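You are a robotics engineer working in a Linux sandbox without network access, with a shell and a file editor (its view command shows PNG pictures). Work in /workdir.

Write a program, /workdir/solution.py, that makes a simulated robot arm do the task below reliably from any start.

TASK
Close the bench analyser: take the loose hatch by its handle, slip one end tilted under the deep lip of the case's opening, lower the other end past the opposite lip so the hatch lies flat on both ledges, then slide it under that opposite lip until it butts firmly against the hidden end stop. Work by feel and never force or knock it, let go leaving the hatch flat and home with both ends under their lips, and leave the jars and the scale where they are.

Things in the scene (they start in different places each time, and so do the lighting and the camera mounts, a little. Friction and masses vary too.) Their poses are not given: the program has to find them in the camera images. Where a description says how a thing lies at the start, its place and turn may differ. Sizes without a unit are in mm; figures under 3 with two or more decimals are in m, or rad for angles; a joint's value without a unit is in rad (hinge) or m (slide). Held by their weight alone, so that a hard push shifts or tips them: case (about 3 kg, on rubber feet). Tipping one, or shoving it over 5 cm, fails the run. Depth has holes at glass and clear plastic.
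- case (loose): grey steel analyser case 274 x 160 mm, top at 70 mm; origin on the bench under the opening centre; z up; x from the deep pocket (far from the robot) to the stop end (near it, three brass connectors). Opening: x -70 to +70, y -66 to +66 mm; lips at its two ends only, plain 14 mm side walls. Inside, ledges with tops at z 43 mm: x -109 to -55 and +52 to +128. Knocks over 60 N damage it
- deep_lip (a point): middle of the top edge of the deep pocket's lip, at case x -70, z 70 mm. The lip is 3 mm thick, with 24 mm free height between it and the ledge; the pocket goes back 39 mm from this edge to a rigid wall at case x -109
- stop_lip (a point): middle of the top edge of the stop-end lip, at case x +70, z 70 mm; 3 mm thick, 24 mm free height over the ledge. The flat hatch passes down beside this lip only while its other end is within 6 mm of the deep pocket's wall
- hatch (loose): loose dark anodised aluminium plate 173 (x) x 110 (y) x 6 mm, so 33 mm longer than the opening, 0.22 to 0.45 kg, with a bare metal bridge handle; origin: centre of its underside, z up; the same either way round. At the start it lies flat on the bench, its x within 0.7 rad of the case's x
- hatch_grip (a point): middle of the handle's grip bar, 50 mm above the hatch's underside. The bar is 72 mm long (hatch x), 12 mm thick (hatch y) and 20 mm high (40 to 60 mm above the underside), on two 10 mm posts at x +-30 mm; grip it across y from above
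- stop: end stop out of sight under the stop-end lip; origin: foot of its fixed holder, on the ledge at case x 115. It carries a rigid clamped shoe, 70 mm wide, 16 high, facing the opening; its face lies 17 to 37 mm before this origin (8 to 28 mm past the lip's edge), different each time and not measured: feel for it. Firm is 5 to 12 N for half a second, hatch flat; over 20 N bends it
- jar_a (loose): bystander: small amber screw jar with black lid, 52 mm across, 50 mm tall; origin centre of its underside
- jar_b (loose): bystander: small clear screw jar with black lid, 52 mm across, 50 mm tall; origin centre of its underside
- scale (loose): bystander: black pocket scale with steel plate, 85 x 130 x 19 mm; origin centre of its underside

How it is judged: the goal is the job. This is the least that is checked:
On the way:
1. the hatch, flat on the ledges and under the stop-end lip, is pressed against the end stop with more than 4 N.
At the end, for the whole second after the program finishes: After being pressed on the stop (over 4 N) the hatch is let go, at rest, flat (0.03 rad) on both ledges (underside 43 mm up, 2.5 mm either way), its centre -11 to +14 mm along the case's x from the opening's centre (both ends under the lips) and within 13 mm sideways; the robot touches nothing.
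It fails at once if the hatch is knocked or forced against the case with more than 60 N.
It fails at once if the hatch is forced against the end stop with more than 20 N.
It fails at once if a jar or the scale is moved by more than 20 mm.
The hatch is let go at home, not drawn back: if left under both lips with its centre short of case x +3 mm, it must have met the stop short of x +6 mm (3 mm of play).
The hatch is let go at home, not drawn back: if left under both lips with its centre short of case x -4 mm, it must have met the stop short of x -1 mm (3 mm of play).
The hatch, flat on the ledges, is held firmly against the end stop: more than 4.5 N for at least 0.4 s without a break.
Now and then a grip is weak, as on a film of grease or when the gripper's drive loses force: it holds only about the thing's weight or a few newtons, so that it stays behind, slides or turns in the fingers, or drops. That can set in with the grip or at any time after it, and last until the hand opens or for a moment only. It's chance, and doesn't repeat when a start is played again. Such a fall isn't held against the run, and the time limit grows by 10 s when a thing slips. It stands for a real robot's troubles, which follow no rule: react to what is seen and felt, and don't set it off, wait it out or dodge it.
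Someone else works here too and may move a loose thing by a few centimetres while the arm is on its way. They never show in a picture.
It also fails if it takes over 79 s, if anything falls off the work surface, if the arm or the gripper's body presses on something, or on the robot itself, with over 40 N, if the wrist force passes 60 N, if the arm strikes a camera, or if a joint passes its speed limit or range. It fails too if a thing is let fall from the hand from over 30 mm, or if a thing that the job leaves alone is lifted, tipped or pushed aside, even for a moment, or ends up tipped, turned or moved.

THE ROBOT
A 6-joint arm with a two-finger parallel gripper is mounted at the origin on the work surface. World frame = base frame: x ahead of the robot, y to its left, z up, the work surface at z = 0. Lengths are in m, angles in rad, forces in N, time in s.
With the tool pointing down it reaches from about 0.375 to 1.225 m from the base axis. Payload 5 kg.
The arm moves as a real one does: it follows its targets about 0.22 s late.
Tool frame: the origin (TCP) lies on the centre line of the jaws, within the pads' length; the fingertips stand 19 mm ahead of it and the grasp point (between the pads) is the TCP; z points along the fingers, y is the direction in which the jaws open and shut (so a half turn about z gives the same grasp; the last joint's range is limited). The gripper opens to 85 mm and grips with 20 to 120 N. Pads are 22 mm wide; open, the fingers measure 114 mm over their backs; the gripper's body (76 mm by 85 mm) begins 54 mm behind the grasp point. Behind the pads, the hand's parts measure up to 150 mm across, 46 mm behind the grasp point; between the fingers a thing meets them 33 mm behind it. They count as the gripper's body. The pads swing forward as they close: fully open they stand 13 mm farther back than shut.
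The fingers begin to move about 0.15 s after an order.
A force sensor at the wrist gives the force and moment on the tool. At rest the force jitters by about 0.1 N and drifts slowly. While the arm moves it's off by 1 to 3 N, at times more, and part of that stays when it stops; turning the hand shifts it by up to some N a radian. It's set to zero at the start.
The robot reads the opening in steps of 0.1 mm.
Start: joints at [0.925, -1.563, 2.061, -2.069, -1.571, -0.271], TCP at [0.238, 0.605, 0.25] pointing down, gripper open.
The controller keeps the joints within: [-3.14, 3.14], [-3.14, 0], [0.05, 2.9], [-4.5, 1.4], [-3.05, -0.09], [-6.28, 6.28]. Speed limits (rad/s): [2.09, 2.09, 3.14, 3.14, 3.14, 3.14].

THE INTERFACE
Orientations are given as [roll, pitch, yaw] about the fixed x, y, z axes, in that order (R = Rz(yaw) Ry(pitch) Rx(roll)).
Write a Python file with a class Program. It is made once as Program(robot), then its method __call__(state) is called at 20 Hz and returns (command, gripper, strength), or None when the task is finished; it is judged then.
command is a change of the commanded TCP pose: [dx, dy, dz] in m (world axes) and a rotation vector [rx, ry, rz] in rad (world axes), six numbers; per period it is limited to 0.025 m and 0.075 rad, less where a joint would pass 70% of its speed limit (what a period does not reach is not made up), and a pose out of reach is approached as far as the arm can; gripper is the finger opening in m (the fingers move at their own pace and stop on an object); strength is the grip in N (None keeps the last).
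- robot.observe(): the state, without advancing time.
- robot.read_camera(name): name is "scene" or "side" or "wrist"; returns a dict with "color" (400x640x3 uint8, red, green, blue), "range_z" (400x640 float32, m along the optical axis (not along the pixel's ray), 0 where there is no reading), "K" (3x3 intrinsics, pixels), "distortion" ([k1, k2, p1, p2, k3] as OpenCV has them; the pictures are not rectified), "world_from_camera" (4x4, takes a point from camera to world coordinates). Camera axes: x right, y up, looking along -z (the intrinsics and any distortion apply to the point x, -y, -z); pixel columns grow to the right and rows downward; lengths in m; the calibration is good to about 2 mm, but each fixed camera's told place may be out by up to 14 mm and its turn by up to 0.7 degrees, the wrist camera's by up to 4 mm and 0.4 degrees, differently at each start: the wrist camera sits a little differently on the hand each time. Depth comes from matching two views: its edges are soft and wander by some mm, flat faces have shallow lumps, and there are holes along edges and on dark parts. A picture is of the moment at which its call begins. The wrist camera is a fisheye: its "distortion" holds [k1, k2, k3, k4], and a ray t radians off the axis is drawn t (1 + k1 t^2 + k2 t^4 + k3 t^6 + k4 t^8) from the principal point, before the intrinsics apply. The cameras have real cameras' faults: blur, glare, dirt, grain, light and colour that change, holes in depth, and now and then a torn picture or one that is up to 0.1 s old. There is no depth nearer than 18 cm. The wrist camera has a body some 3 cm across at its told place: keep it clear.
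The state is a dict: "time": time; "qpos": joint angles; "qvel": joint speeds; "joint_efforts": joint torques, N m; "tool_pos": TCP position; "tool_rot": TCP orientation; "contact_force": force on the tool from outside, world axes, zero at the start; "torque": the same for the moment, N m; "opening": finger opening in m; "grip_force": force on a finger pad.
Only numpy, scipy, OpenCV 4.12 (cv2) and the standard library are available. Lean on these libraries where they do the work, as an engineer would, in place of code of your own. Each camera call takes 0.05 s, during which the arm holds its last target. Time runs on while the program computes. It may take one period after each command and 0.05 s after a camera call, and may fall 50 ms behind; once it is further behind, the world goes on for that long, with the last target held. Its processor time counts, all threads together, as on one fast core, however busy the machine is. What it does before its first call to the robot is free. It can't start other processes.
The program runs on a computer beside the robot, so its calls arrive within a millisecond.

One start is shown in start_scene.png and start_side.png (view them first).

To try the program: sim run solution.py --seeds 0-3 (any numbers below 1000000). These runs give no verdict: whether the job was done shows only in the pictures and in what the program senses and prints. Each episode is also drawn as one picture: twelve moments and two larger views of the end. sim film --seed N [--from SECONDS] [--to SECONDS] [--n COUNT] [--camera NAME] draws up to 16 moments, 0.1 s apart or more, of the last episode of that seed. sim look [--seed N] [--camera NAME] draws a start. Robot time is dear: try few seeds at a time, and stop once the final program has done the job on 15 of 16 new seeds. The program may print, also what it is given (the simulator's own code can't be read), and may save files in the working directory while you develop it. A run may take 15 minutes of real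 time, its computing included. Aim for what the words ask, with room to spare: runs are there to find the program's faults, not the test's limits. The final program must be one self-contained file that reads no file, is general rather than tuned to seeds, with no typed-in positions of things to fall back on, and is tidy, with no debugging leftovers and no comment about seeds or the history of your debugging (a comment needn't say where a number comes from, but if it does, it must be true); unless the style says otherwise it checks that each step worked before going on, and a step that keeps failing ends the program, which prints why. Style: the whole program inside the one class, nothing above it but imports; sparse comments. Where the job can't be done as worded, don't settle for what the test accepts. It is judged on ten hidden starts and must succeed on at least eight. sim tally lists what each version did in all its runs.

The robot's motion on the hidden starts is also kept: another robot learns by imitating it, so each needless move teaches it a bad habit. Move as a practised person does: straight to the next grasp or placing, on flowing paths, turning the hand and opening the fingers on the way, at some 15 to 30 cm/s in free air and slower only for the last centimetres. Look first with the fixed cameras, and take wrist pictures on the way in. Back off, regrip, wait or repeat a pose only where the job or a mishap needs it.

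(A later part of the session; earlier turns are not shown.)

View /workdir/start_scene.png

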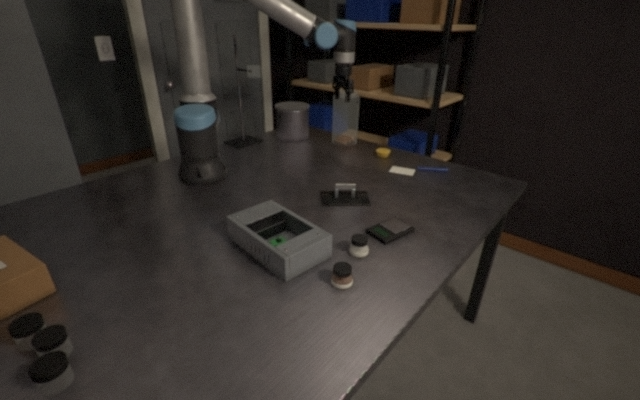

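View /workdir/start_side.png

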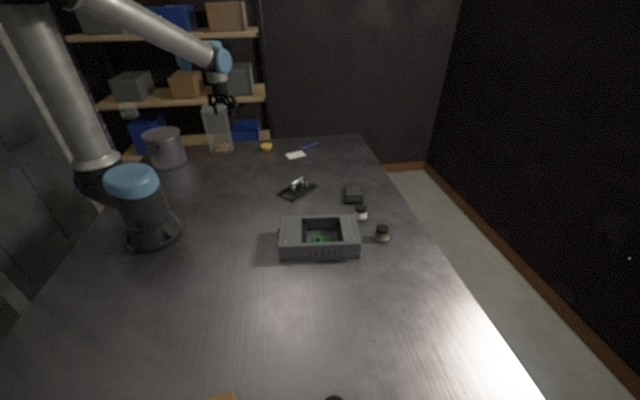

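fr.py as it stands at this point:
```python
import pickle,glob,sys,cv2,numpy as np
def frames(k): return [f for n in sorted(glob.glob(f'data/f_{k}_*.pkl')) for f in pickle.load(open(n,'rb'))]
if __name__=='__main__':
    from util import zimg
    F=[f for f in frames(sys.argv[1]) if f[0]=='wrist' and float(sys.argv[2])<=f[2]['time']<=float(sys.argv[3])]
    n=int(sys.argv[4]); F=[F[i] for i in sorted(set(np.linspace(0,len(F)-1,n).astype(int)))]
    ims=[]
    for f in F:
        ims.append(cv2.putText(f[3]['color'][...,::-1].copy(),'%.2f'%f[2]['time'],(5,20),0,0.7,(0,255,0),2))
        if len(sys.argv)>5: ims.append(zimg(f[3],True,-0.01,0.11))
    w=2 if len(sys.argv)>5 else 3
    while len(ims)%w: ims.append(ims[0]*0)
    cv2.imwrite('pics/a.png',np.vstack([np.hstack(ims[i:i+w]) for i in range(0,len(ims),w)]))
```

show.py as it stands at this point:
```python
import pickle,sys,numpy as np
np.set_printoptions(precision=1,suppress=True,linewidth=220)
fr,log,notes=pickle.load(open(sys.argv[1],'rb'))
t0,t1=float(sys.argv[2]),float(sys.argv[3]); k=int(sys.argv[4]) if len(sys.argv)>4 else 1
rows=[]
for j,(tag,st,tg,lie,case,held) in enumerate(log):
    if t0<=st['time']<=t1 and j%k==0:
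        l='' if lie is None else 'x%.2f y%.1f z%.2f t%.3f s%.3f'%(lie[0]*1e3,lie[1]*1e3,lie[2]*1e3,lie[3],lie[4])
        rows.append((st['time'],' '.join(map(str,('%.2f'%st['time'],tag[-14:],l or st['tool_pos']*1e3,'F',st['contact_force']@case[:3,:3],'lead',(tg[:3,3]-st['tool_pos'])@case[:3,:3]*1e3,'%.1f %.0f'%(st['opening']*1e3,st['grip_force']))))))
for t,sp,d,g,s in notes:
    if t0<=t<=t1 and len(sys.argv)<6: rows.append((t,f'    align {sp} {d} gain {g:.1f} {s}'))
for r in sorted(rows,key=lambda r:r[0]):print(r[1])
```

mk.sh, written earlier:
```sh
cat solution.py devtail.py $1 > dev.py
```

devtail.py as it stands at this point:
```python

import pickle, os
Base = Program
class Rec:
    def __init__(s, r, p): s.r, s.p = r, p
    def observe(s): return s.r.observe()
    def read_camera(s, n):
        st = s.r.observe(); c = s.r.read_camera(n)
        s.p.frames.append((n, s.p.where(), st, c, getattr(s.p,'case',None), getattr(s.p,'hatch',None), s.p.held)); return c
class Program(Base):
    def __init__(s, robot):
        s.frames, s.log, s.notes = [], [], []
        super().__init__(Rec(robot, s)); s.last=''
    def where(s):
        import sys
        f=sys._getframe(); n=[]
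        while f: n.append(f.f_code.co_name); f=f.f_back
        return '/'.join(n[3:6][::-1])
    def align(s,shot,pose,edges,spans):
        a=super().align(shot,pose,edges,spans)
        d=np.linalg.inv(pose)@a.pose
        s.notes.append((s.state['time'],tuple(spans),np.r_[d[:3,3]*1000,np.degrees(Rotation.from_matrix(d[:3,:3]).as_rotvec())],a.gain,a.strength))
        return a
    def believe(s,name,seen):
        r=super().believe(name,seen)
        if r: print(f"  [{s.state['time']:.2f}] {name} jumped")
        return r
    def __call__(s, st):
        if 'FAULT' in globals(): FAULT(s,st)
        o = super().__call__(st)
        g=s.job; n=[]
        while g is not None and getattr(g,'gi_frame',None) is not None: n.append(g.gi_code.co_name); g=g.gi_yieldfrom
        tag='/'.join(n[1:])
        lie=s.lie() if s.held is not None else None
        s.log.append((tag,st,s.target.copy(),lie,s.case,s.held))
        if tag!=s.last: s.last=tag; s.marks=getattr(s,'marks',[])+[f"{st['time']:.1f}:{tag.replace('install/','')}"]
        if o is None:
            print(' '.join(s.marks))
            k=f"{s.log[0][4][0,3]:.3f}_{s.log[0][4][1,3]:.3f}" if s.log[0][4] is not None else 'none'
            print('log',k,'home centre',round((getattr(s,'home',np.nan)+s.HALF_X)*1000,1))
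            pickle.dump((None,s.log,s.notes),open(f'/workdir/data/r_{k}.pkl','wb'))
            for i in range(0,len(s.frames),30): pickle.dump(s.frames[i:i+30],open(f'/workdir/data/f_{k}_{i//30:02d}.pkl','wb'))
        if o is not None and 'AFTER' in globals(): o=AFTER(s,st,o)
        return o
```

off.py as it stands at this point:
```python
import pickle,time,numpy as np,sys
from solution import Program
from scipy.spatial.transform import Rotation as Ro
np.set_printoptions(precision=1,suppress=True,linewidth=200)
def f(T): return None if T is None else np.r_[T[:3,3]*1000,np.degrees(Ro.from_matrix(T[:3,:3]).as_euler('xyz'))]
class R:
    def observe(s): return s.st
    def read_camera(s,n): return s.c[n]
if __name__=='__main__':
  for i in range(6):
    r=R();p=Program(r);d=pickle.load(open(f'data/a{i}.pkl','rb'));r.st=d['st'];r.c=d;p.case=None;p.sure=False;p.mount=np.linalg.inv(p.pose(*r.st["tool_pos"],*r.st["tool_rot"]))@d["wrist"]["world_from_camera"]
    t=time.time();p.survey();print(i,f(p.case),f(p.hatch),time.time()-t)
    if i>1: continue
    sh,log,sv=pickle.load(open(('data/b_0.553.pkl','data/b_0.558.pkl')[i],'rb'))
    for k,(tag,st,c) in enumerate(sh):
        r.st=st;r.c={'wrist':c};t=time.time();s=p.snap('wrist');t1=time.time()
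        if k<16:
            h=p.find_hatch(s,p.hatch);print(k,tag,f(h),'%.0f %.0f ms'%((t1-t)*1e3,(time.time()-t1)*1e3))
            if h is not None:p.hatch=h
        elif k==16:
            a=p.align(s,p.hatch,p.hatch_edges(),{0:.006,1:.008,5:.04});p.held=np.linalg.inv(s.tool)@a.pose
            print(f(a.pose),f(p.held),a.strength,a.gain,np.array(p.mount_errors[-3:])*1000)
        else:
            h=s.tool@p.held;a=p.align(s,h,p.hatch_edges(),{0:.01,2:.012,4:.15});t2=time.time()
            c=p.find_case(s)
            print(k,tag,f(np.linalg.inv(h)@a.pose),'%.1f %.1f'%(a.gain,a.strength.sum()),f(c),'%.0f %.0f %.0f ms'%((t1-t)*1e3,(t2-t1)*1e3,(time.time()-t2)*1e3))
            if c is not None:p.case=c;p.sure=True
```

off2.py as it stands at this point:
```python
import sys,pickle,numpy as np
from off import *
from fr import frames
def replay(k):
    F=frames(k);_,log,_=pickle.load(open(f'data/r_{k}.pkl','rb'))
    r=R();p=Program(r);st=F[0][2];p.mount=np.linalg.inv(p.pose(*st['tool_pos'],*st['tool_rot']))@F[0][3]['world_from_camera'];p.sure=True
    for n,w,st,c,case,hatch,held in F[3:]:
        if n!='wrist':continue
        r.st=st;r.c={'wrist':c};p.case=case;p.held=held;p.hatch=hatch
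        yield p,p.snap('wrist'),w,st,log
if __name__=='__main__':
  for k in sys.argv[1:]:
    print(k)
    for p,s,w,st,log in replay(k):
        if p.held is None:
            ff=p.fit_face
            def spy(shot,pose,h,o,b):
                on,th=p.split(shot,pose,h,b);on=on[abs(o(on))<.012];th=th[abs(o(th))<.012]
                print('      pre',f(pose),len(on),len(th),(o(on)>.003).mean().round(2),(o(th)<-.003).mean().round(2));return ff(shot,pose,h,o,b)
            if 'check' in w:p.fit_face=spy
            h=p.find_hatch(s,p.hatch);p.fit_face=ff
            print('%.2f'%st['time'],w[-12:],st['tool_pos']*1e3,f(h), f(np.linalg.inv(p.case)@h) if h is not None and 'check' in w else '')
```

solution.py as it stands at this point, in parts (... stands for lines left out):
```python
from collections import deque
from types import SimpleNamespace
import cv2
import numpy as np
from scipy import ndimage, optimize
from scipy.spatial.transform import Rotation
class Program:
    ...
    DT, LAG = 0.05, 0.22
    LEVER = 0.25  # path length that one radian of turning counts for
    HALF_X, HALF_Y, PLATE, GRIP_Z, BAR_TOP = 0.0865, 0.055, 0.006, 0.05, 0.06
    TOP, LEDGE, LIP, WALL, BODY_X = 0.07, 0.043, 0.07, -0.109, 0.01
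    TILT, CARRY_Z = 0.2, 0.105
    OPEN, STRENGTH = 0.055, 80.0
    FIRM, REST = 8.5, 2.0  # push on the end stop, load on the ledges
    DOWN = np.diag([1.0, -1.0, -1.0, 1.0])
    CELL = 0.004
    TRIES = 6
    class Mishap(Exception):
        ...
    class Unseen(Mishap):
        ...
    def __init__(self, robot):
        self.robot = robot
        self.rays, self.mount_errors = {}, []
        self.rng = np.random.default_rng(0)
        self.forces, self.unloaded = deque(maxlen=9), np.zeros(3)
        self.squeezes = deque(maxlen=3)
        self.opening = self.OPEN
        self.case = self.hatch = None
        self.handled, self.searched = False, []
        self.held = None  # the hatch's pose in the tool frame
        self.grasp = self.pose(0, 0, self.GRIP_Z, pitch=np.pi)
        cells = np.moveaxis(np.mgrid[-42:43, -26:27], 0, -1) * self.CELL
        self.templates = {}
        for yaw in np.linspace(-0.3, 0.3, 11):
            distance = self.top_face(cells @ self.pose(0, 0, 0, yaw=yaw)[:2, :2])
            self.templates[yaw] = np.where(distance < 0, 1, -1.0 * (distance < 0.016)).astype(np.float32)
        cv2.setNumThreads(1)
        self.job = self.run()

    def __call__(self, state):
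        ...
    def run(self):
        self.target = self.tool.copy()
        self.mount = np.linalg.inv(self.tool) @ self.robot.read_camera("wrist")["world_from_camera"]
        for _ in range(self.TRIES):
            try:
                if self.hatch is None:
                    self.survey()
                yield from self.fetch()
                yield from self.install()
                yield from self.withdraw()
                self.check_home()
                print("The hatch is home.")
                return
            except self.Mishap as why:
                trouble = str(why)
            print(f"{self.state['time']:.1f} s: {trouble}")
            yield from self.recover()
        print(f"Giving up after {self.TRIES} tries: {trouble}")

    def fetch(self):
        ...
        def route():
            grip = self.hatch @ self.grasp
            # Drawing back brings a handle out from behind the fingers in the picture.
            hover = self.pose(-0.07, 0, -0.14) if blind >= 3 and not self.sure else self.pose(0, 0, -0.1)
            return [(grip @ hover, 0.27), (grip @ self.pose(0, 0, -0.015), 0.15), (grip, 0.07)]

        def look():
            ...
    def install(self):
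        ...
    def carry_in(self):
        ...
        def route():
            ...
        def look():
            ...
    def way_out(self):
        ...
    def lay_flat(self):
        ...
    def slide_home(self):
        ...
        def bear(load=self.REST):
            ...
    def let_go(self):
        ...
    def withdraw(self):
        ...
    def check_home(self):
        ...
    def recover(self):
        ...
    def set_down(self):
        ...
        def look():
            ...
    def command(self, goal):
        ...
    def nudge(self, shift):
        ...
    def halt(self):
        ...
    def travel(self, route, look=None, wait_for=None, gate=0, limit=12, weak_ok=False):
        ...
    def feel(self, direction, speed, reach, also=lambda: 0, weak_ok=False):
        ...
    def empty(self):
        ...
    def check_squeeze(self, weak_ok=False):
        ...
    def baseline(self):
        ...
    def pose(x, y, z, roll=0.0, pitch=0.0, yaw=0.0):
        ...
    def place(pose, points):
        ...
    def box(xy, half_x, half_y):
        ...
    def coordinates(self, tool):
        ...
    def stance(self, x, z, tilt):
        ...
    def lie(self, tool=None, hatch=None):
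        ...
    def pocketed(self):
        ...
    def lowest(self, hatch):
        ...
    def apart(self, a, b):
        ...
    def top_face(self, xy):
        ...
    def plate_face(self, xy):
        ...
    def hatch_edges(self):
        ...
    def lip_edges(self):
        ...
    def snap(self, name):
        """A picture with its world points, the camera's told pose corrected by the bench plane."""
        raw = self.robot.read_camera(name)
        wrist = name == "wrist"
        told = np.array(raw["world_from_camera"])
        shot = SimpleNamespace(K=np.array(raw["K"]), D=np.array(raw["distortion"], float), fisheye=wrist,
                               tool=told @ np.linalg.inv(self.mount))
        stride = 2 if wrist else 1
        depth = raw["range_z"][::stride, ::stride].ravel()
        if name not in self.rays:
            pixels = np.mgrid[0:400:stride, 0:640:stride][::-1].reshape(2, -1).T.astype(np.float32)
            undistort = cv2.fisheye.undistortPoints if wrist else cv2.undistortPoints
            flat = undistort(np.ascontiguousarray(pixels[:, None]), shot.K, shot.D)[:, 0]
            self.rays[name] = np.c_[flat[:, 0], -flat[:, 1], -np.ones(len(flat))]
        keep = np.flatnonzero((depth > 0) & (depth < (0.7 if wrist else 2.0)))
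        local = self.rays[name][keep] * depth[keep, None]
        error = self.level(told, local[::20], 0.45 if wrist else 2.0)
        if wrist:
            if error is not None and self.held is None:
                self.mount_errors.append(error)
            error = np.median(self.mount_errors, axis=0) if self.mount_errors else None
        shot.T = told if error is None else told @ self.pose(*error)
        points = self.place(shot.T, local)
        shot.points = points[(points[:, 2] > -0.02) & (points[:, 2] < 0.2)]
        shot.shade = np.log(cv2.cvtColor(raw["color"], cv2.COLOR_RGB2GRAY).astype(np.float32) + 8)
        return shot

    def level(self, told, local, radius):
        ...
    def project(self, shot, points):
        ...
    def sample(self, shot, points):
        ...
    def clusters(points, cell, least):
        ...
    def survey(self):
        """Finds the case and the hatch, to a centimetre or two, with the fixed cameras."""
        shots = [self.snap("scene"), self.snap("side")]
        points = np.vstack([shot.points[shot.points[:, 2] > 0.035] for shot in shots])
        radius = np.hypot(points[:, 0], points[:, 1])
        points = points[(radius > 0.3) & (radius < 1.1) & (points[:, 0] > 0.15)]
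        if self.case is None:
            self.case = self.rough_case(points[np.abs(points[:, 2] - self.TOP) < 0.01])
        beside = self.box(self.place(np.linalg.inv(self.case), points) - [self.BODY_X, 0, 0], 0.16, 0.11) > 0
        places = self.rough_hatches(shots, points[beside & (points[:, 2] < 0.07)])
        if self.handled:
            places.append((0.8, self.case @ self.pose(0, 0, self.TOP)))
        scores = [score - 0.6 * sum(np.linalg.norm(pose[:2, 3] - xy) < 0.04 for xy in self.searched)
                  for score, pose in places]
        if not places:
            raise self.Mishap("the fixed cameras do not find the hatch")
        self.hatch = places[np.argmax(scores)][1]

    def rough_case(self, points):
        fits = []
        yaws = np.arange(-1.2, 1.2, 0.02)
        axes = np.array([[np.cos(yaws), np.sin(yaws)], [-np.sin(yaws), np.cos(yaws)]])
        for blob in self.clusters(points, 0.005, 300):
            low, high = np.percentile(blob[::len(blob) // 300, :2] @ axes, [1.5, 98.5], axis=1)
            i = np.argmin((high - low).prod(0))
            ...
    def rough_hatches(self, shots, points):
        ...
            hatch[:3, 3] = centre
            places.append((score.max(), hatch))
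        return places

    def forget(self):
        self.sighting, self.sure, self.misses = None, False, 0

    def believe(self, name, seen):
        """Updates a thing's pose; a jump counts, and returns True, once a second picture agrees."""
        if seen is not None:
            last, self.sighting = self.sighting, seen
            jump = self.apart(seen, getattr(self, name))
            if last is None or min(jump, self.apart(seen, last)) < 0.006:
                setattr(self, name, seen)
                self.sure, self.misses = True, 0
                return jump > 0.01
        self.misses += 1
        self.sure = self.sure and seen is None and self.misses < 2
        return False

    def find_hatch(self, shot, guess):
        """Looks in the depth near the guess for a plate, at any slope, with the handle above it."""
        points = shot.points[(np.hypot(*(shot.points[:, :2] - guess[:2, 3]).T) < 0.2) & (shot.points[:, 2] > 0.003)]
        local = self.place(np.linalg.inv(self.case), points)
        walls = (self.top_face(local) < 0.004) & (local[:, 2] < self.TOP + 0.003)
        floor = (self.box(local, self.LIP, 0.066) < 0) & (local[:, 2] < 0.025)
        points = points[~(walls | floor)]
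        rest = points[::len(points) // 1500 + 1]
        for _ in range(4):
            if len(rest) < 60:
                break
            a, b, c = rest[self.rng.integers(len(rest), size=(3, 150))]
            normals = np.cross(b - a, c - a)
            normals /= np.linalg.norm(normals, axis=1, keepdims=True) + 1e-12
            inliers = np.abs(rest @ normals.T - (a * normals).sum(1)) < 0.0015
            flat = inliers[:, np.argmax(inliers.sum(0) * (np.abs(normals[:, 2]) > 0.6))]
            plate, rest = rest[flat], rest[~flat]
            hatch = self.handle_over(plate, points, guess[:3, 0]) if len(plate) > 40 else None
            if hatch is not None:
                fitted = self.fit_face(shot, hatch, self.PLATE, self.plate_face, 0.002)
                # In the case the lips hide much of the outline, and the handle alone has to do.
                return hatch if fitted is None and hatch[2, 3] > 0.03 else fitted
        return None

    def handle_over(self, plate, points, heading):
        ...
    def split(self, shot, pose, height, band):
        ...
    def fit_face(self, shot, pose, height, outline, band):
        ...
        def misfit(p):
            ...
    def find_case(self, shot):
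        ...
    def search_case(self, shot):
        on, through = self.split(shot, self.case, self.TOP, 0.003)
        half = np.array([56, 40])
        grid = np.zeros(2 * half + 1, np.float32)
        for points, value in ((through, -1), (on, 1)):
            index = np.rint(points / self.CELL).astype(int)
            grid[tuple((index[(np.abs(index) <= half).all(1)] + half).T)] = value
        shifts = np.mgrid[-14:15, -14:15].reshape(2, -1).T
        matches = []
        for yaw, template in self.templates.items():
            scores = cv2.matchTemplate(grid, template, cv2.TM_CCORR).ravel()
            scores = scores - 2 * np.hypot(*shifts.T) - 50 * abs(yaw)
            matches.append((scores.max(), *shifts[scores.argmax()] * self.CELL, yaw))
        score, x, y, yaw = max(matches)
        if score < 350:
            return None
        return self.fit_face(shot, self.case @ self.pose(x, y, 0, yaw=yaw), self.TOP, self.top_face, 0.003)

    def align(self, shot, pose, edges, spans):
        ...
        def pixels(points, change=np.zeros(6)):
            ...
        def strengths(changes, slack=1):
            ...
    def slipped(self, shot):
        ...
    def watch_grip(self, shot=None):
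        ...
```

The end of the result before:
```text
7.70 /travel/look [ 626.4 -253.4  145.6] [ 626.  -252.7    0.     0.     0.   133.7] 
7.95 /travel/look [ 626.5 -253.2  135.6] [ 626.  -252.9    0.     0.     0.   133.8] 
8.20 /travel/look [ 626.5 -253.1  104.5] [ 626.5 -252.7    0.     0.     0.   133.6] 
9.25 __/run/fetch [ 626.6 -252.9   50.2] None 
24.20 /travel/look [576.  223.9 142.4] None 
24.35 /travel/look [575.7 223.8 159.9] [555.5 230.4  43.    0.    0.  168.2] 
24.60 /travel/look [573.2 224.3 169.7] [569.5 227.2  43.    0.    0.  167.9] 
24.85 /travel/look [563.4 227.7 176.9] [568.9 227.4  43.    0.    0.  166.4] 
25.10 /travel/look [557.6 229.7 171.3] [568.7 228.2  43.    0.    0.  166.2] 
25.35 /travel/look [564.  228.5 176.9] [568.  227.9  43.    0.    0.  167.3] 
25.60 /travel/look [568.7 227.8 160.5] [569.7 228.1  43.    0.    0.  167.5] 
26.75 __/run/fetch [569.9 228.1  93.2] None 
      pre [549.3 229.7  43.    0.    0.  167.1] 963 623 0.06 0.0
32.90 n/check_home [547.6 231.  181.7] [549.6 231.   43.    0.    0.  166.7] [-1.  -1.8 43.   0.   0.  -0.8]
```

```bash
cd /workdir; rm -f data/f_* data/r_*; python3 - <<'E'
s=open('solution.py').read()
def rep(a,b):
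    global s
    assert s.count(a)==1,(a,s.count(a)); s=s.replace(a,b)
rep('''                # In the case the lips hide much of the outline, and the handle alone has to do.
                return hatch if fitted is None and hatch[2, 3] > 0.03 else fitted
''','''                if hatch[2, 3] < 0.03:
                    return fitted
                # In the case the lips hide the plate's ends, so the whole bar must be in depth range.
                if -self.place(np.linalg.inv(shot.T) @ hatch, [-0.036, 0, self.BAR_TOP])[2] < 0.19:
                    return None
                return hatch if fitted is None else fitted
''')
open('solution.py','w').write(s)
s=open('devtail.py').read()
rep("        if r: print","        s.bel=getattr(s,'bel','')+(name[0].upper() if seen is not None else name[0])\n        if r: print")
rep("            print(' '.join(s.marks))","""            print(' '.join(m for m in s.marks if not m.endswith('let_go')));print(s.bel, 'scores',s.scores)
            g=[n[3] for n in s.notes if n[1]==(0,2,4)];print('top gains',np.round(sorted(g)[-3:],1))
            H=[l for l in s.log if l[0].endswith('slide_home') and l[3] is not None][-14:];W=[l for l in s.log if l[0]=='withdraw/travel'][:3]
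            if H and W:
                ax=s.case[:3,0];z=np.mean([l[1]['contact_force'] for l in W],0);p=[(z-l[1]['contact_force'])@ax for l in H]
                print('hold %.1f..%.1f'%(min(p),max(p)),'end lie',np.round(np.array(H[-1][3])*1000,1))""")
rep("    def believe(","""    def rough_hatches(s,*a):
        r=super().rough_hatches(*a); s.scores=np.round(sorted(x[0] for x in r)[::-1][:3],2); return r
    def believe(""")
open('devtail.py','w').write(s)
E
cat > plan.txt <<'E'
[("z>0.09 and abs(y)<0.10",0.02,0.12,0),("z>0.09 and abs(y)<0.185",0.02,0.12,0),("z>0.09 and abs(y)<0.05",0.02,0.12,0),("z<0.056 and x<-0.07 and abs(y)<0.01",0.02,0.12,0)]
E
rm -rf locks; mkdir locks; sh mk.sh fault.py; sim run dev.py --seeds 20-23
```

```text
seed 20: ran (24.89 s, 0.24 s of it while the program computed)
  peaks (forces smoothed over 0.04 s; joint_speed as a share of its limit): {'wrist_N': 8.8, 'joint_speed': 0.35}; upsets: ['hatch was moved 26 mm at 2.8 s']
  printed:
    FAULT ('z>0.09 and abs(y)<0.185', 0.02, 0.12, 0)
      [2.06] hatch jumped
      [3.31] hatch jumped
      [6.86] case jumped
      fault at 6.86 [0.033 0.174 0.105 0.001]
    7.3 s: the hatch has left the fingers
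      [8.41] hatch jumped
    The hatch is home.
    0.0:fetch/travel 4.6:fetch 5.2:carry_in/travel 7.3:recover/halt 7.8:fetch/travel 9.8:fetch 10.4:carry_in/travel 13.1:lay_flat/feel 14.5:lay_flat 14.6:lay_flat/travel 15.9:slide_home/feel 16.7:slide_home 17.1:slide_home/feel 20.8:slide_home 22.5:withdraw/travel 23.4:
    HHHHHHHHHcCCccCCChhhHHHHhCCCCCC scores [1.41 0.42 0.38]
    top gains [1.5 2.1 4.5]
    hold 7.0..8.4 end lie [-75.8   0.   43.5  -2.    0.1]
    log 0.575_0.083 home centre 10.7
seed 21: ran (24.0 s, 0.85 s of it while the program computed)
  peaks (forces smoothed over 0.04 s; joint_speed as a share of its limit): {'wrist_N': 9.33, 'joint_speed': 0.28}
  printed:
    FAULT ('z>0.09 and abs(y)<0.05', 0.02, 0.12, 0)
      [6.18] case jumped
      fault at 7.33 [-0.048 -0.04   0.103  0.011]
    7.6 s: the grip has gone weak
      [8.78] hatch jumped
    The hatch is home.
    0.0:fetch/travel 4.2:fetch 4.7:carry_in/travel 7.6:recover/halt 8.1:fetch/travel 10.1:fetch 10.6:carry_in/travel 13.3:lay_flat/feel 14.7:lay_flat 14.7:lay_flat/travel 16.0:slide_home/feel 16.7:slide_home 17.1:slide_home/feel 20.1:slide_home 21.6:withdraw/travel 22.5:
    hhhhhhhHHHHcccccCCCCCChHHHhCCCCCC scores [0.87 0.26 0.25]
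    top gains [0.2 0.2 0.3]
    hold 7.4..9.0 end lie [-80.8   0.1  43.9  -1.8   0.1]
    log 0.549_-0.212 home centre 5.7
seed 22: ran (23.37 s, 0.97 s of it while the program computed)
  peaks (forces smoothed over 0.04 s; joint_speed as a share of its limit): {'wrist_N': 8.75, 'joint_speed': 0.34}
  printed:
    FAULT ('z<0.056 and x<-0.07 and abs(y)<0.01', 0.02, 0.12, 0)
      fault at 9.19 [-0.07   0.     0.052  0.2  ]
    9.5 s: the grip has gone weak
    The hatch is home.
    0.0:fetch/travel 5.1:fetch 5.6:carry_in/travel 9.5:recover/halt 9.7:recover/set_down/travel 10.2:recover/set_down/feel 10.8:fetch/travel 12.7:fetch 13.2:travel 14.3:lay_flat/feel 15.6:lay_flat 15.6:lay_flat/travel 16.9:slide_home/feel 17.6:slide_home 18.0:slide_home/feel 19.4:slide_home 21.0:withdraw/travel 21.9:
    HHHHHHHHccccCCCCCCCCHHHh scores [1.6  0.51 0.32]
    top gains [0.6 0.9 5.2]
    hold 7.0..8.6 end lie [-92.4  -0.1  43.9  -2.2  -0. ]
    log 0.574_0.242 home centre -5.9
seed 23: ran (22.92 s, 0.23 s of it while the program computed)
  peaks (forces smoothed over 0.04 s; joint_speed as a share of its limit): {'wrist_N': 9.48, 'joint_speed': 0.49}; upsets: ['hatch was moved 27 mm at 2.3 s']
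  printed:
    FAULT ('z>0.09 and abs(y)<0.10', 0.02, 0.12, 0)
      [1.54] hatch jumped
      [2.74] hatch jumped
      fault at 6.34 [-0.042 -0.092  0.105  0.   ]
    6.7 s: the hatch has left the fingers
      [7.44] hatch jumped
    The hatch is home.
    0.0:fetch/travel 4.1:fetch 4.6:carry_in/travel 6.7:recover/halt 7.2:fetch/travel 9.2:fetch 9.7:carry_in/travel 13.1:lay_flat/feel 14.5:lay_flat 14.5:lay_flat/travel 15.8:slide_home/feel 16.6:slide_home 17.0:slide_home/feel 18.9:slide_home 20.5:withdraw/travel 21.4:
    HHhhHHHHHcccccCCCHHHHHHHCCCCCCCCC scores [1.2  0.35 0.32]
    top gains [1.  1.  1.2]
    hold 7.2..8.8 end lie [-88.8   0.1  43.8  -2.    0.1]
    log 0.601_-0.190 home centre -2.4
seed 20 drawn, picture: /workdir/pics/film_33_20.png
seed 21 drawn, picture: /workdir/pics/film_33_21.png
seed 22 drawn, picture: /workdir/pics/film_33_22.png
seed 23 drawn, picture: /workdir/pics/film_33_23.png
4 run
```

```bash
cd /workdir; python3 - <<'E'
import pickle,glob,numpy as np,cv2
from fr import frames
from off import f
for n in glob.glob('data/r_*'):
    _,log,_=pickle.load(open(n,'rb'));t=np.array([l[1]['time'] for l in log]);d=np.diff(t)
    print(n,[(round(t[i],2),round(d[i],2),log[i+1][0]) for i in np.flatnonzero(d>0.105)])
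    k=n[7:-4];F=frames(k)
    print([f(np.linalg.inv(x[4])@x[5]) for x in F if x[1].endswith('run/fetch')])
F=frames('0.549_-0.212')
W=[x for x in F if x[0]=='wrist']
ims=[F[1][3]['color'],F[2][3]['color']]+[W[i][3]['color'] for i in (3,6,8,22)]
cv2.imwrite('pics/a.png',np.vstack([np.hstack(ims[:3]),np.hstack(ims[3:])])[...,::-1])
E
```

View /workdir/pics/a.png

```text
data/r_0.575_0.083.pkl [(np.float64(0.0), np.float64(0.31), 'fetch/travel')]
[array([168.3, 250.8,   0. ,   0. ,   0. , -79.8]), array([ 68.8,  59.2,  70. ,   0. ,   0. , -23.1])]
data/r_0.601_-0.190.pkl [(np.float64(0.0), np.float64(0.29), 'fetch/travel')]
[array([  27.9, -312.3,    0. ,    0. ,    0. ,  -76.3]), array([  28.5, -149.3,    0. ,    0. ,    0. ,    2. ])]
data/r_0.574_0.242.pkl [(np.float64(0.0), np.float64(1.09), 'fetch/travel')]
[array([123.2, 356. ,   0. ,   0. ,   0. ,  28.6]), array([-0.8, -2.9, 58.5,  0. , -9.8,  0.4])]
data/r_0.549_-0.212.pkl [(np.float64(0.0), np.float64(0.93), 'fetch/travel')]
[array([ 177.5, -407.6,    0. ,    0. ,    0. ,   89.5]), array([ 25.6,  -3.8,  60.8,  -0.3, -11.9,   1.5])]
```

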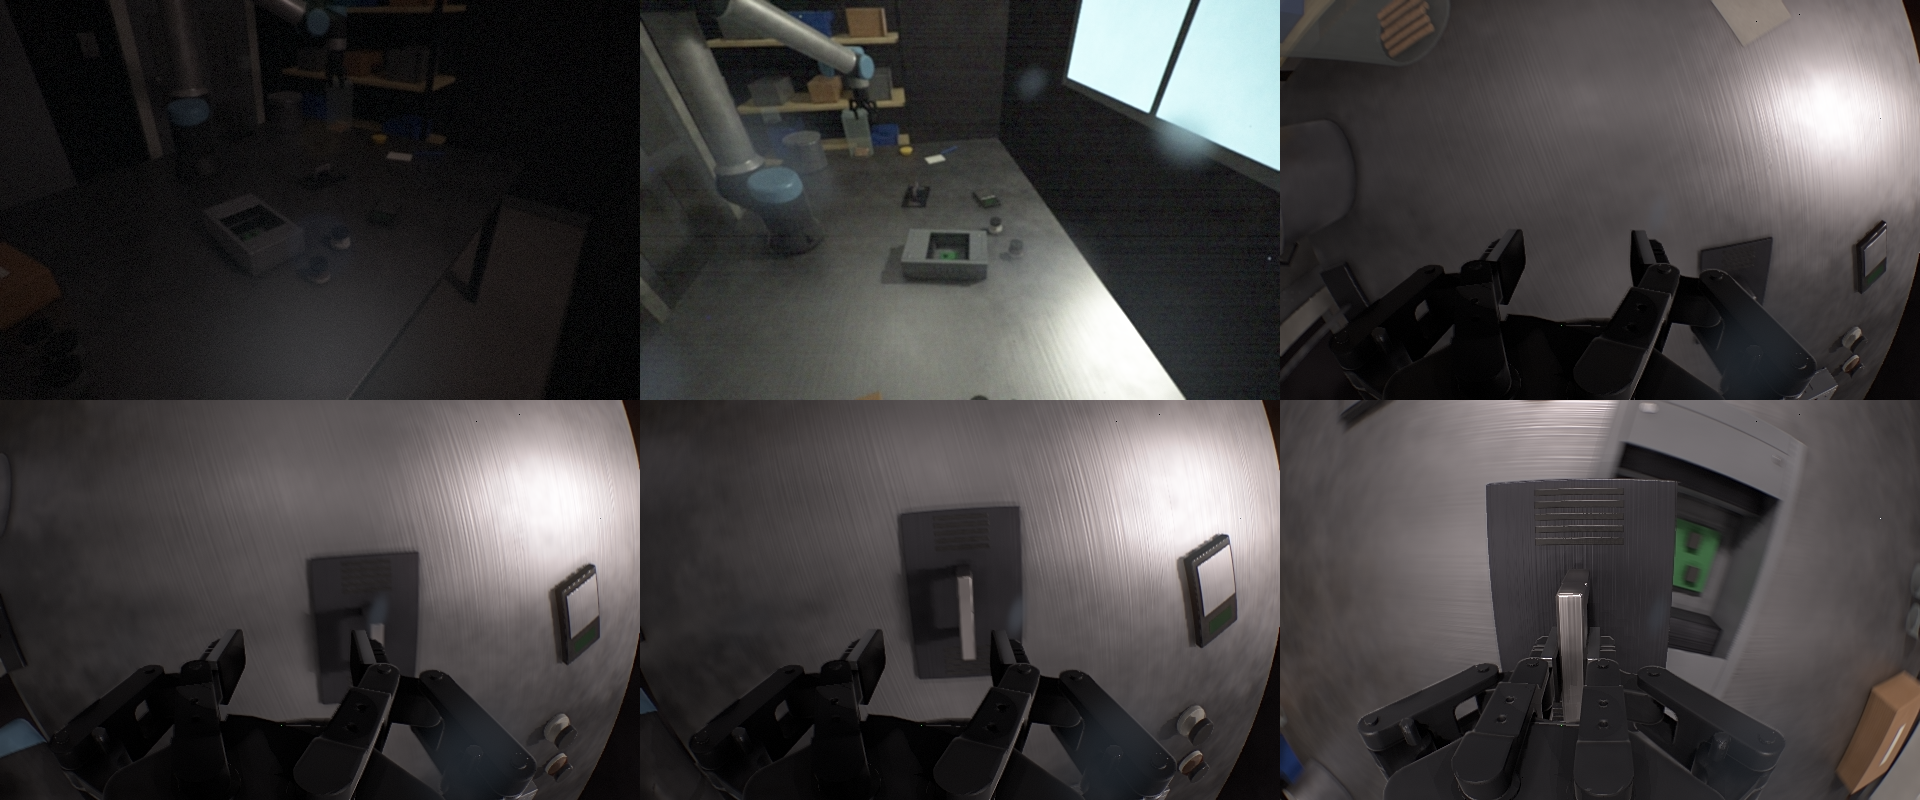

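```bash
cd /workdir; rm -f data/f_* data/r_*; python3 - <<'E'
s=open('solution.py').read()
def rep(a,b):
    global s
    assert s.count(a)==1,(a,s.count(a)); s=s.replace(a,b)
def between(a,b,new):
    global s
    i=s.index(a); j=s.index(b,i); s=s[:i]+new+s[j:]
rep('''        self.mount = np.linalg.inv(self.tool) @ self.robot.read_camera("wrist")["world_from_camera"]
''','')
rep("self.rays, self.mount_errors = {}, []","self.rays, self.mount, self.mount_errors = {}, None, []")
rep('''        shot = SimpleNamespace(K=''','''        if self.mount is None and wrist:
            self.mount = np.linalg.inv(self.tool) @ told
        # The tool's pose is taken from the camera's, so that it is right for a late picture too.
        shot = SimpleNamespace(K=''')
rep("self.pose(-0.07, 0, -0.14) if blind >= 3 and not self.sure else self.pose(0, 0, -0.1)","self.pose(-0.02, 0, -0.14, pitch=-0.25) if blind >= 3 else self.pose(0, 0, -0.1)")
rep("# Drawing back brings","# Leaning back brings")
between('''        """Finds the case and the hatch''',"        if self.handled:",'''        """Finds the case and the hatch from where the arm stands, to a centimetre or two."""
        wrist, *fixed = [self.snap(name) for name in ("wrist", "scene", "side")]

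        def raised(shots):
            points = np.vstack([shot.points[shot.points[:, 2] > 0.035] for shot in shots])
            radius = np.hypot(points[:, 0], points[:, 1])
            return points[(radius > 0.3) & (radius < 1.1) & (points[:, 0] > 0.15)]

        if self.case is None:
            points = raised(fixed)
            self.case = self.rough_case(points[np.abs(points[:, 2] - self.TOP) < 0.01])
        points = raised([wrist, *fixed])
        beside = self.box(self.place(np.linalg.inv(self.case), points) - [self.BODY_X, 0, 0], 0.16, 0.11) > 0
        places = self.rough_hatches(fixed, points[beside & (points[:, 2] < 0.07)])
''')
rep('''        self.hatch = places[np.argmax(scores)][1]
''','''        hatch = places[np.argmax(scores)][1]
        now, last = self.coordinates(self.tool)[5], self.coordinates(self.case @ self.grasp)[5]

        def turning(pose):
            yaw = self.coordinates(pose @ self.grasp)[5]
            return abs(yaw - now) + 1.5 * abs(yaw - last)

        self.hatch = min(hatch, hatch @ self.pose(0, 0, 0, yaw=np.pi), key=turning)
''')
rep('''        half = np.array([56, 40])
''','''        if len(on) < 200:
            return None
        half = np.array([56, 40])
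''')
open('solution.py','w').write(s)
E
python3 - <<'E'
import pickle,cProfile,pstats,time
from off import *
for i in range(6):
    r=R();p=Program(r);d=pickle.load(open(f'data/a{i}.pkl','rb'));r.st=d['st'];r.c=d;p.tool=p.pose(*r.st["tool_pos"],*r.st["tool_rot"])
    t=time.process_time();pr=cProfile.Profile();pr.runcall(p.survey);print(f(p.case),f(p.hatch),time.process_time()-t)
pstats.Stats(pr).sort_stats('tottime').print_stats(6)
E
sed -i 's/F\[0\]\[2\];p.mount/F[0][2];p.mount/' off2.py
cat > plan.txt <<'E'
[("z>0.09 and abs((np.linalg.inv(s.case)@s.tool)[1,3])<0.225",0.02,0.12,0),("z>0.09 and abs((np.linalg.inv(s.case)@s.tool)[1,3])<0.205",0.02,0.12,0)]
E
rm -rf locks; mkdir locks; sh mk.sh fault.py; sim run dev.py --seeds 20-21
```

```text
[ 562.4 -171.     0.     0.     0.   165.1] [ 498.3  344.8    0.     0.     0.  -160.5] 0.4046749580000002
[ 566.5  211.6    0.     0.     0.  -166.2] [ 622.1 -124.1    0.     0.     0.  -157.7] 0.6764752119999999
[ 537.9 -289.5    0.     0.     0.   169.7] [462.4 321.1   0.    0.    0.  161.1] 0.4982508750000001
[ 520.1  276.     0.     0.     0.  -176.6] [ 406.2 -113.8    0.     0.     0.  -142.2] 0.594374782
[ 539.5 -164.1    0.     0.     0.   166.2] [510.9 191.6   0.    0.    0.  166.2] 0.514302126
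[433.6 259.9   0.    0.    0.  174.3] [464.2 -88.    0.    0.    0.  122.7] 0.5898717980000003
         3734 function calls in 0.141 seconds

   Ordered by: internal time
   List reduced from 212 to 6 due to restriction <6>

   ncalls  tottime  percall  cumtime  percall filename:lineno(function)
        2    0.042    0.021    0.042    0.021 {undistortPoints}
        3    0.021    0.007    0.106    0.035 /workdir/solution.py:444(snap)
        7    0.010    0.001    0.010    0.001 /workdir/solution.py:389(place)
        8    0.009    0.001    0.014    0.002 /workdir/solution.py:486(project)
        8    0.006    0.001    0.006    0.001 {built-in method scipy.ndimage._nd_image.geometric_transform}


seed 20: ran (33.95 s, 0.15 s of it while the program computed)
  peaks (forces smoothed over 0.04 s; joint_speed as a share of its limit): {'wrist_N': 9.17, 'joint_speed': 0.5}; upsets: ['hatch was moved 26 mm at 2.8 s']
  printed:
    FAULT ('z>0.09 and abs((np.linalg.inv(s.case)@s.tool)[1,3])<0.205', 0.02, 0.12, 0)
      [3.52] hatch jumped
      fault at 6.78 [ 0.114  0.115  0.105 -0.   ]
    7.1 s: the grip has gone weak
      [9.03] hatch jumped
    11.7 s: the grip has gone weak
      [12.68] hatch jumped
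      [13.18] hatch jumped
    15.5 s: the grip has gone weak
    The hatch is home.
    0.0:fetch/travel 4.8:fetch 5.4:carry_in/travel 7.1:recover/halt 7.6:fetch/travel 10.7:fetch 11.3:carry_in/travel 11.7:recover/halt 11.8:recover/set_down/feel 12.2:fetch/travel 14.6:fetch 15.1:carry_in/travel 15.5:recover/halt 15.7:recover/set_down/feel 16.0:fetch/travel 17.9:fetch 18.5:carry_in/travel 22.3:lay_flat/feel 23.7:lay_flat 23.7:lay_flat/travel 25.0:slide_home/feel 25.8:slide_home 26.2:slide_home/feel 29.9:slide_home 31.6:withdraw/travel 32.5:
    hhhhhhhHHHHccCCcCChhhhhhhhHHHHHHHcHHHHHHhchHHHhccccCCCCCCC scores [1.42 0.37 0.37]
    top gains [8.9 9.  9.1]
    hold 7.2..8.9 end lie [-75.8   0.   43.8  -2.1   0. ]
    log 0.574_0.084 home centre 10.7
seed 21: ran (23.28 s, 0.08 s of it while the program computed)
  peaks (forces smoothed over 0.04 s; joint_speed as a share of its limit): {'wrist_N': 9.22, 'joint_speed': 0.28}
  printed:
    FAULT ('z>0.09 and abs((np.linalg.inv(s.case)@s.tool)[1,3])<0.225', 0.02, 0.12, 0)
      [2.23] hatch jumped
      [5.28] case jumped
      fault at 5.88 [ 0.05  -0.273  0.105  0.   ]
    6.2 s: the grip has gone weak
      [6.93] hatch jumped
    The hatch is home.
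    0.0:fetch/travel 3.5:fetch 4.1:carry_in/travel 6.2:recover/halt 6.7:fetch/travel 8.5:fetch 9.1:carry_in/travel 12.5:lay_flat/feel 13.9:lay_flat 14.0:lay_flat/travel 15.3:slide_home/feel 16.0:slide_home 16.4:slide_home/feel 19.4:slide_home 21.0:withdraw/travel 21.9:
    hhhhhhhHHHHccccCCCCHHHHHHccCCCCCCC scores [0.86 0.25 0.25]
    top gains [0.3 0.3 0.3]
    hold 7.1..9.0 end lie [-80.9   0.1  43.8  -1.9   0.1]
    log 0.550_-0.212 home centre 5.7
seed 20 drawn, picture: /workdir/pics/film_35_20.png
seed 21 drawn, picture: /workdir/pics/film_35_21.png
2 run
```

```bash
cd /workdir; python3 show.py data/r_0.574_0.084.pkl 11.1 12.3 1 x;python3 show.py data/r_0.574_0.084.pkl 15.0 15.9 2 x; python3 off2.py 0.574_0.084 | sed -n '12,45p'; python3 fr.py 0.574_0.084 8.3 16 9
```

View /workdir/pics/a.png

```text
11.12 fetch [ 454.2 -115.6   50.1] F [-0.4  0.2  0.1] lead [-0.   0.  -0.1] 19.2 0
11.18 fetch [ 454.3 -115.6   50.1] F [ 6.  -3.4  9.7] lead [ 0.   0.  -0.1] 11.8 9
11.22 fetch [ 454.5 -115.8   50.2] F [-0.6  0.1  4.8] lead [ 0.2 -0.2 -0.2] 10.7 80
11.28 arry_in/travel x79.98 y117.9 z-0.02 t0.000 s1.077 F [ 0.7 -0.8  6.4] lead [ 0.2 -0.1  3.2] 10.7 80
11.38 arry_in/travel x79.95 y117.9 z0.00 t0.000 s1.077 F [ 0.8 -1.1  7. ] lead [ 0.2 -0.1  6.5] 10.7 80
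11.43 arry_in/travel x80.01 y117.9 z0.06 t-0.000 s1.077 F [-1.1  0.5 -2.8] lead [ 0.1 -0.1 11. ] 10.7 79
11.47 arry_in/travel x80.35 y117.6 z0.51 t-0.000 s1.077 F [-0.5  0.3 -3. ] lead [-0.2  0.1 22.9] 11.5 30
11.57 arry_in/travel x80.40 y117.6 z4.20 t-0.000 s1.077 F [-0.4  0.3 -1. ] lead [-0.2  0.2 27.1] 11.6 19
11.62 arry_in/travel x80.35 y117.7 z6.72 t-0.000 s1.077 F [-1.1  0.2 -2.7] lead [-0.2  0.1 33.6] 11.6 18
11.68 recover/halt x80.38 y117.6 z10.73 t-0.000 s1.077 F [-0.8 -0.2 -2.5] lead [-0.1  0.   9.6] 11.6 15
11.72 recover/halt x80.36 y117.7 z16.32 t-0.000 s1.077 F [-0.6  0.  -2.8] lead [0. 0. 0.] 11.6 13
11.78 recover/halt x80.09 y117.8 z22.31 t-0.000 s1.077 F [ 0.4 -1.4  1.8] lead [0. 0. 0.] 11.5 11
11.82 /set_down/feel x79.60 y118.2 z0.21 t-0.006 s1.077 F [-0.3 -0.8  0.7] lead [ 0.4 -0.3 -1.1] 11.1 17
11.93 recover/let_go [ 454.6 -115.9   72.9] F [-1.1 -0.2  1.6] lead [ 0.2 -0.2  0.7] 11.1 21
11.97 recover/let_go [ 454.6 -115.8   72.6] F [-1.5  0.4  2.3] lead [ 0.2 -0.1  1. ] 11.1 21
12.03 recover/let_go [ 454.4 -115.7   72.7] F [-0.5  0.1 -1.9] lead [ 0.1 -0.   0.9] 11.1 21
12.07 recover/let_go [ 454.3 -115.6   72.8] F [-0.7  0.  -1.7] lead [-0.1  0.1  0.8] 11.1 21
12.12 recover/let_go [ 454.3 -115.7   73.1] F [-0.9 -0.2 -0. ] lead [-0.   0.   0.5] 17.1 0
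12.18 fetch/travel [ 454.4 -115.7   73.3] F [-0.6  0.  -0.1] lead [0. 0. 2.] 24.4 0
12.22 fetch/travel [ 454.4 -115.7   73.4] F [-0.5 -0.1 -0.2] lead [-0.   0.1  5.2] 31.9 0
12.28 fetch/travel [ 454.4 -115.7   73.6] F [-0.4  0.1 -0. ] lead [-0.   0.2 10.2] 39.4 0
15.03 fetch [ 454.8 -116.    50.1] F [-5.7  2.7  2.2] lead [-0.   0.  -0.1] 11.8 7
15.12 arry_in/travel x79.44 y118.3 z-0.01 t-0.000 s1.078 F [ 0.5 -0.8  5.9] lead [ 0.2 -0.1  3.2] 10.7 80
15.28 arry_in/travel x79.47 y118.3 z0.06 t-0.000 s1.078 F [-1.3  0.1 -3.5] lead [ 0.1 -0.1 11. ] 11.1 60
15.43 arry_in/travel x79.83 y118.0 z4.23 t-0.000 s1.078 F [-0.8 -0.4 -1. ] lead [-0.2  0.1 27. ] 11.6 16
15.53 recover/halt x79.83 y118.0 z10.75 t-0.000 s1.078 F [-0.8 -0.6 -2.6] lead [-0.1  0.   9.5] 11.6 13
15.62 recover/halt x79.56 y118.2 z22.32 t-0.000 s1.078 F [-0.3 -0.1  1.3] lead [0. 0. 0.] 11.5 11
15.78 recover/let_go [ 455.2 -116.3   72.9] F [-1.9  0.5  1.5] lead [ 0.2 -0.2  0.7] 11.2 19
15.88 recover/let_go [ 455.  -116.1   72.7] F [-0.9 -0.2 -1.6] lead [ 0.  -0.   0.9] 11.2 19
4.28 /travel/look [ 408.5 -168.3  111.5] [ 407.9 -168.4    0.     0.     0.   -80.1] 
5.38 __/run/fetch [ 408.  -168.6   50.2] None 
7.83 /travel/look [474.7 -49.3 171.7] None 
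7.97 /travel/look [475.2 -48.9 180.5] None 
8.12 /travel/look [475.9 -48.2 195.9] None 
8.28 /travel/look [476.6 -47.4 211. ] None 
8.43 /travel/look [476.8 -47.  217.7] None 
8.57 /travel/look [476.7 -46.8 219.5] None 
8.72 /travel/look [476.6 -46.8 219.9] None 
8.88 /travel/look [475.4 -48.3 223.6] None 
9.03 /travel/look [472.1 -52.3 233.7] [ 454.6 -115.6    0.     0.     0.  -117.6] 
9.18 /travel/look [468.  -57.5 246.7] [ 454.8 -115.8    0.     0.     0.  -118.3] 
9.32 /travel/look [465.2 -63.5 250.7] [ 454.8 -115.4    0.     0.     0.  -117.4] 
9.47 /travel/look [462.9 -72.3 237.7] [ 455.  -115.5    0.     0.     0.  -118. ] 
9.72 /travel/look [458.9 -96.1 189.3] [ 454.7 -115.1    0.     0.     0.  -118. ] 
9.97 /travel/look [ 455.9 -112.4  142.8] [ 454.6 -115.7    0.     0.     0.  -117.7] 
10.22 /travel/look [ 455.4 -115.5  105.1] [ 454.5 -115.7    0.     0.     0.  -117.7] 
11.28 __/run/fetch [ 454.5 -115.7   50.2] None 
12.68 /travel/look [ 454.7 -116.5  107.2] [ 448.1 -128.8    0.     0.     0.  -117.5] 
12.93 /travel/look [ 454.  -118.9  138.4] [ 454.8 -115.6    0.     0.     0.  -118.1] 
13.18 /travel/look [ 450.4 -125.4  134.6] [ 455.  -116.2    0.     0.     0.  -117.7] 
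13.32 /travel/look [ 448.8 -127.9  118.7] [ 454.9 -115.9    0.     0.     0.  -117.9] 
13.57 /travel/look [ 450.3 -124.5  122.2] [ 454.6 -115.9    0.     0.     0.  -117.7] 
13.82 /travel/look [ 454.1 -118.2  129.6] [ 454.9 -115.9    0.     0.     0.  -117.9] 
14.07 /travel/look [ 455.1 -116.4  104. ] None 
15.12 __/run/fetch [ 455.  -116.1   50.2] None 
16.52 /travel/look [ 455.  -117.4  107.8] None 
16.68 /travel/look [ 455.2 -118.4  130.9] [ 455.3 -116.1    0.     0.     0.  -117.7] 
16.93 /travel/look [ 454.9 -118.5  148.1] [ 455.7 -116.2    0.     0.     0.  -117.6] 
17.18 /travel/look [ 455.4 -117.2  136.3] [ 455.8 -116.3    0.     0.     0.  -117.9] 
17.43 /travel/look [ 455.8 -116.5  104.5] None 
18.48 __/run/fetch [ 455.7 -116.3   50.2] None 
      pre [564.7  80.2  43.    0.    0.  179.6] 933 618 0.07 0.0
32.52 n/check_home [563.1  80.4 182.1] [ 564.7   82.1   43.     0.     0.  -179.2] [ 9.6 -2.3 43.   0.   0.   0.7]
```

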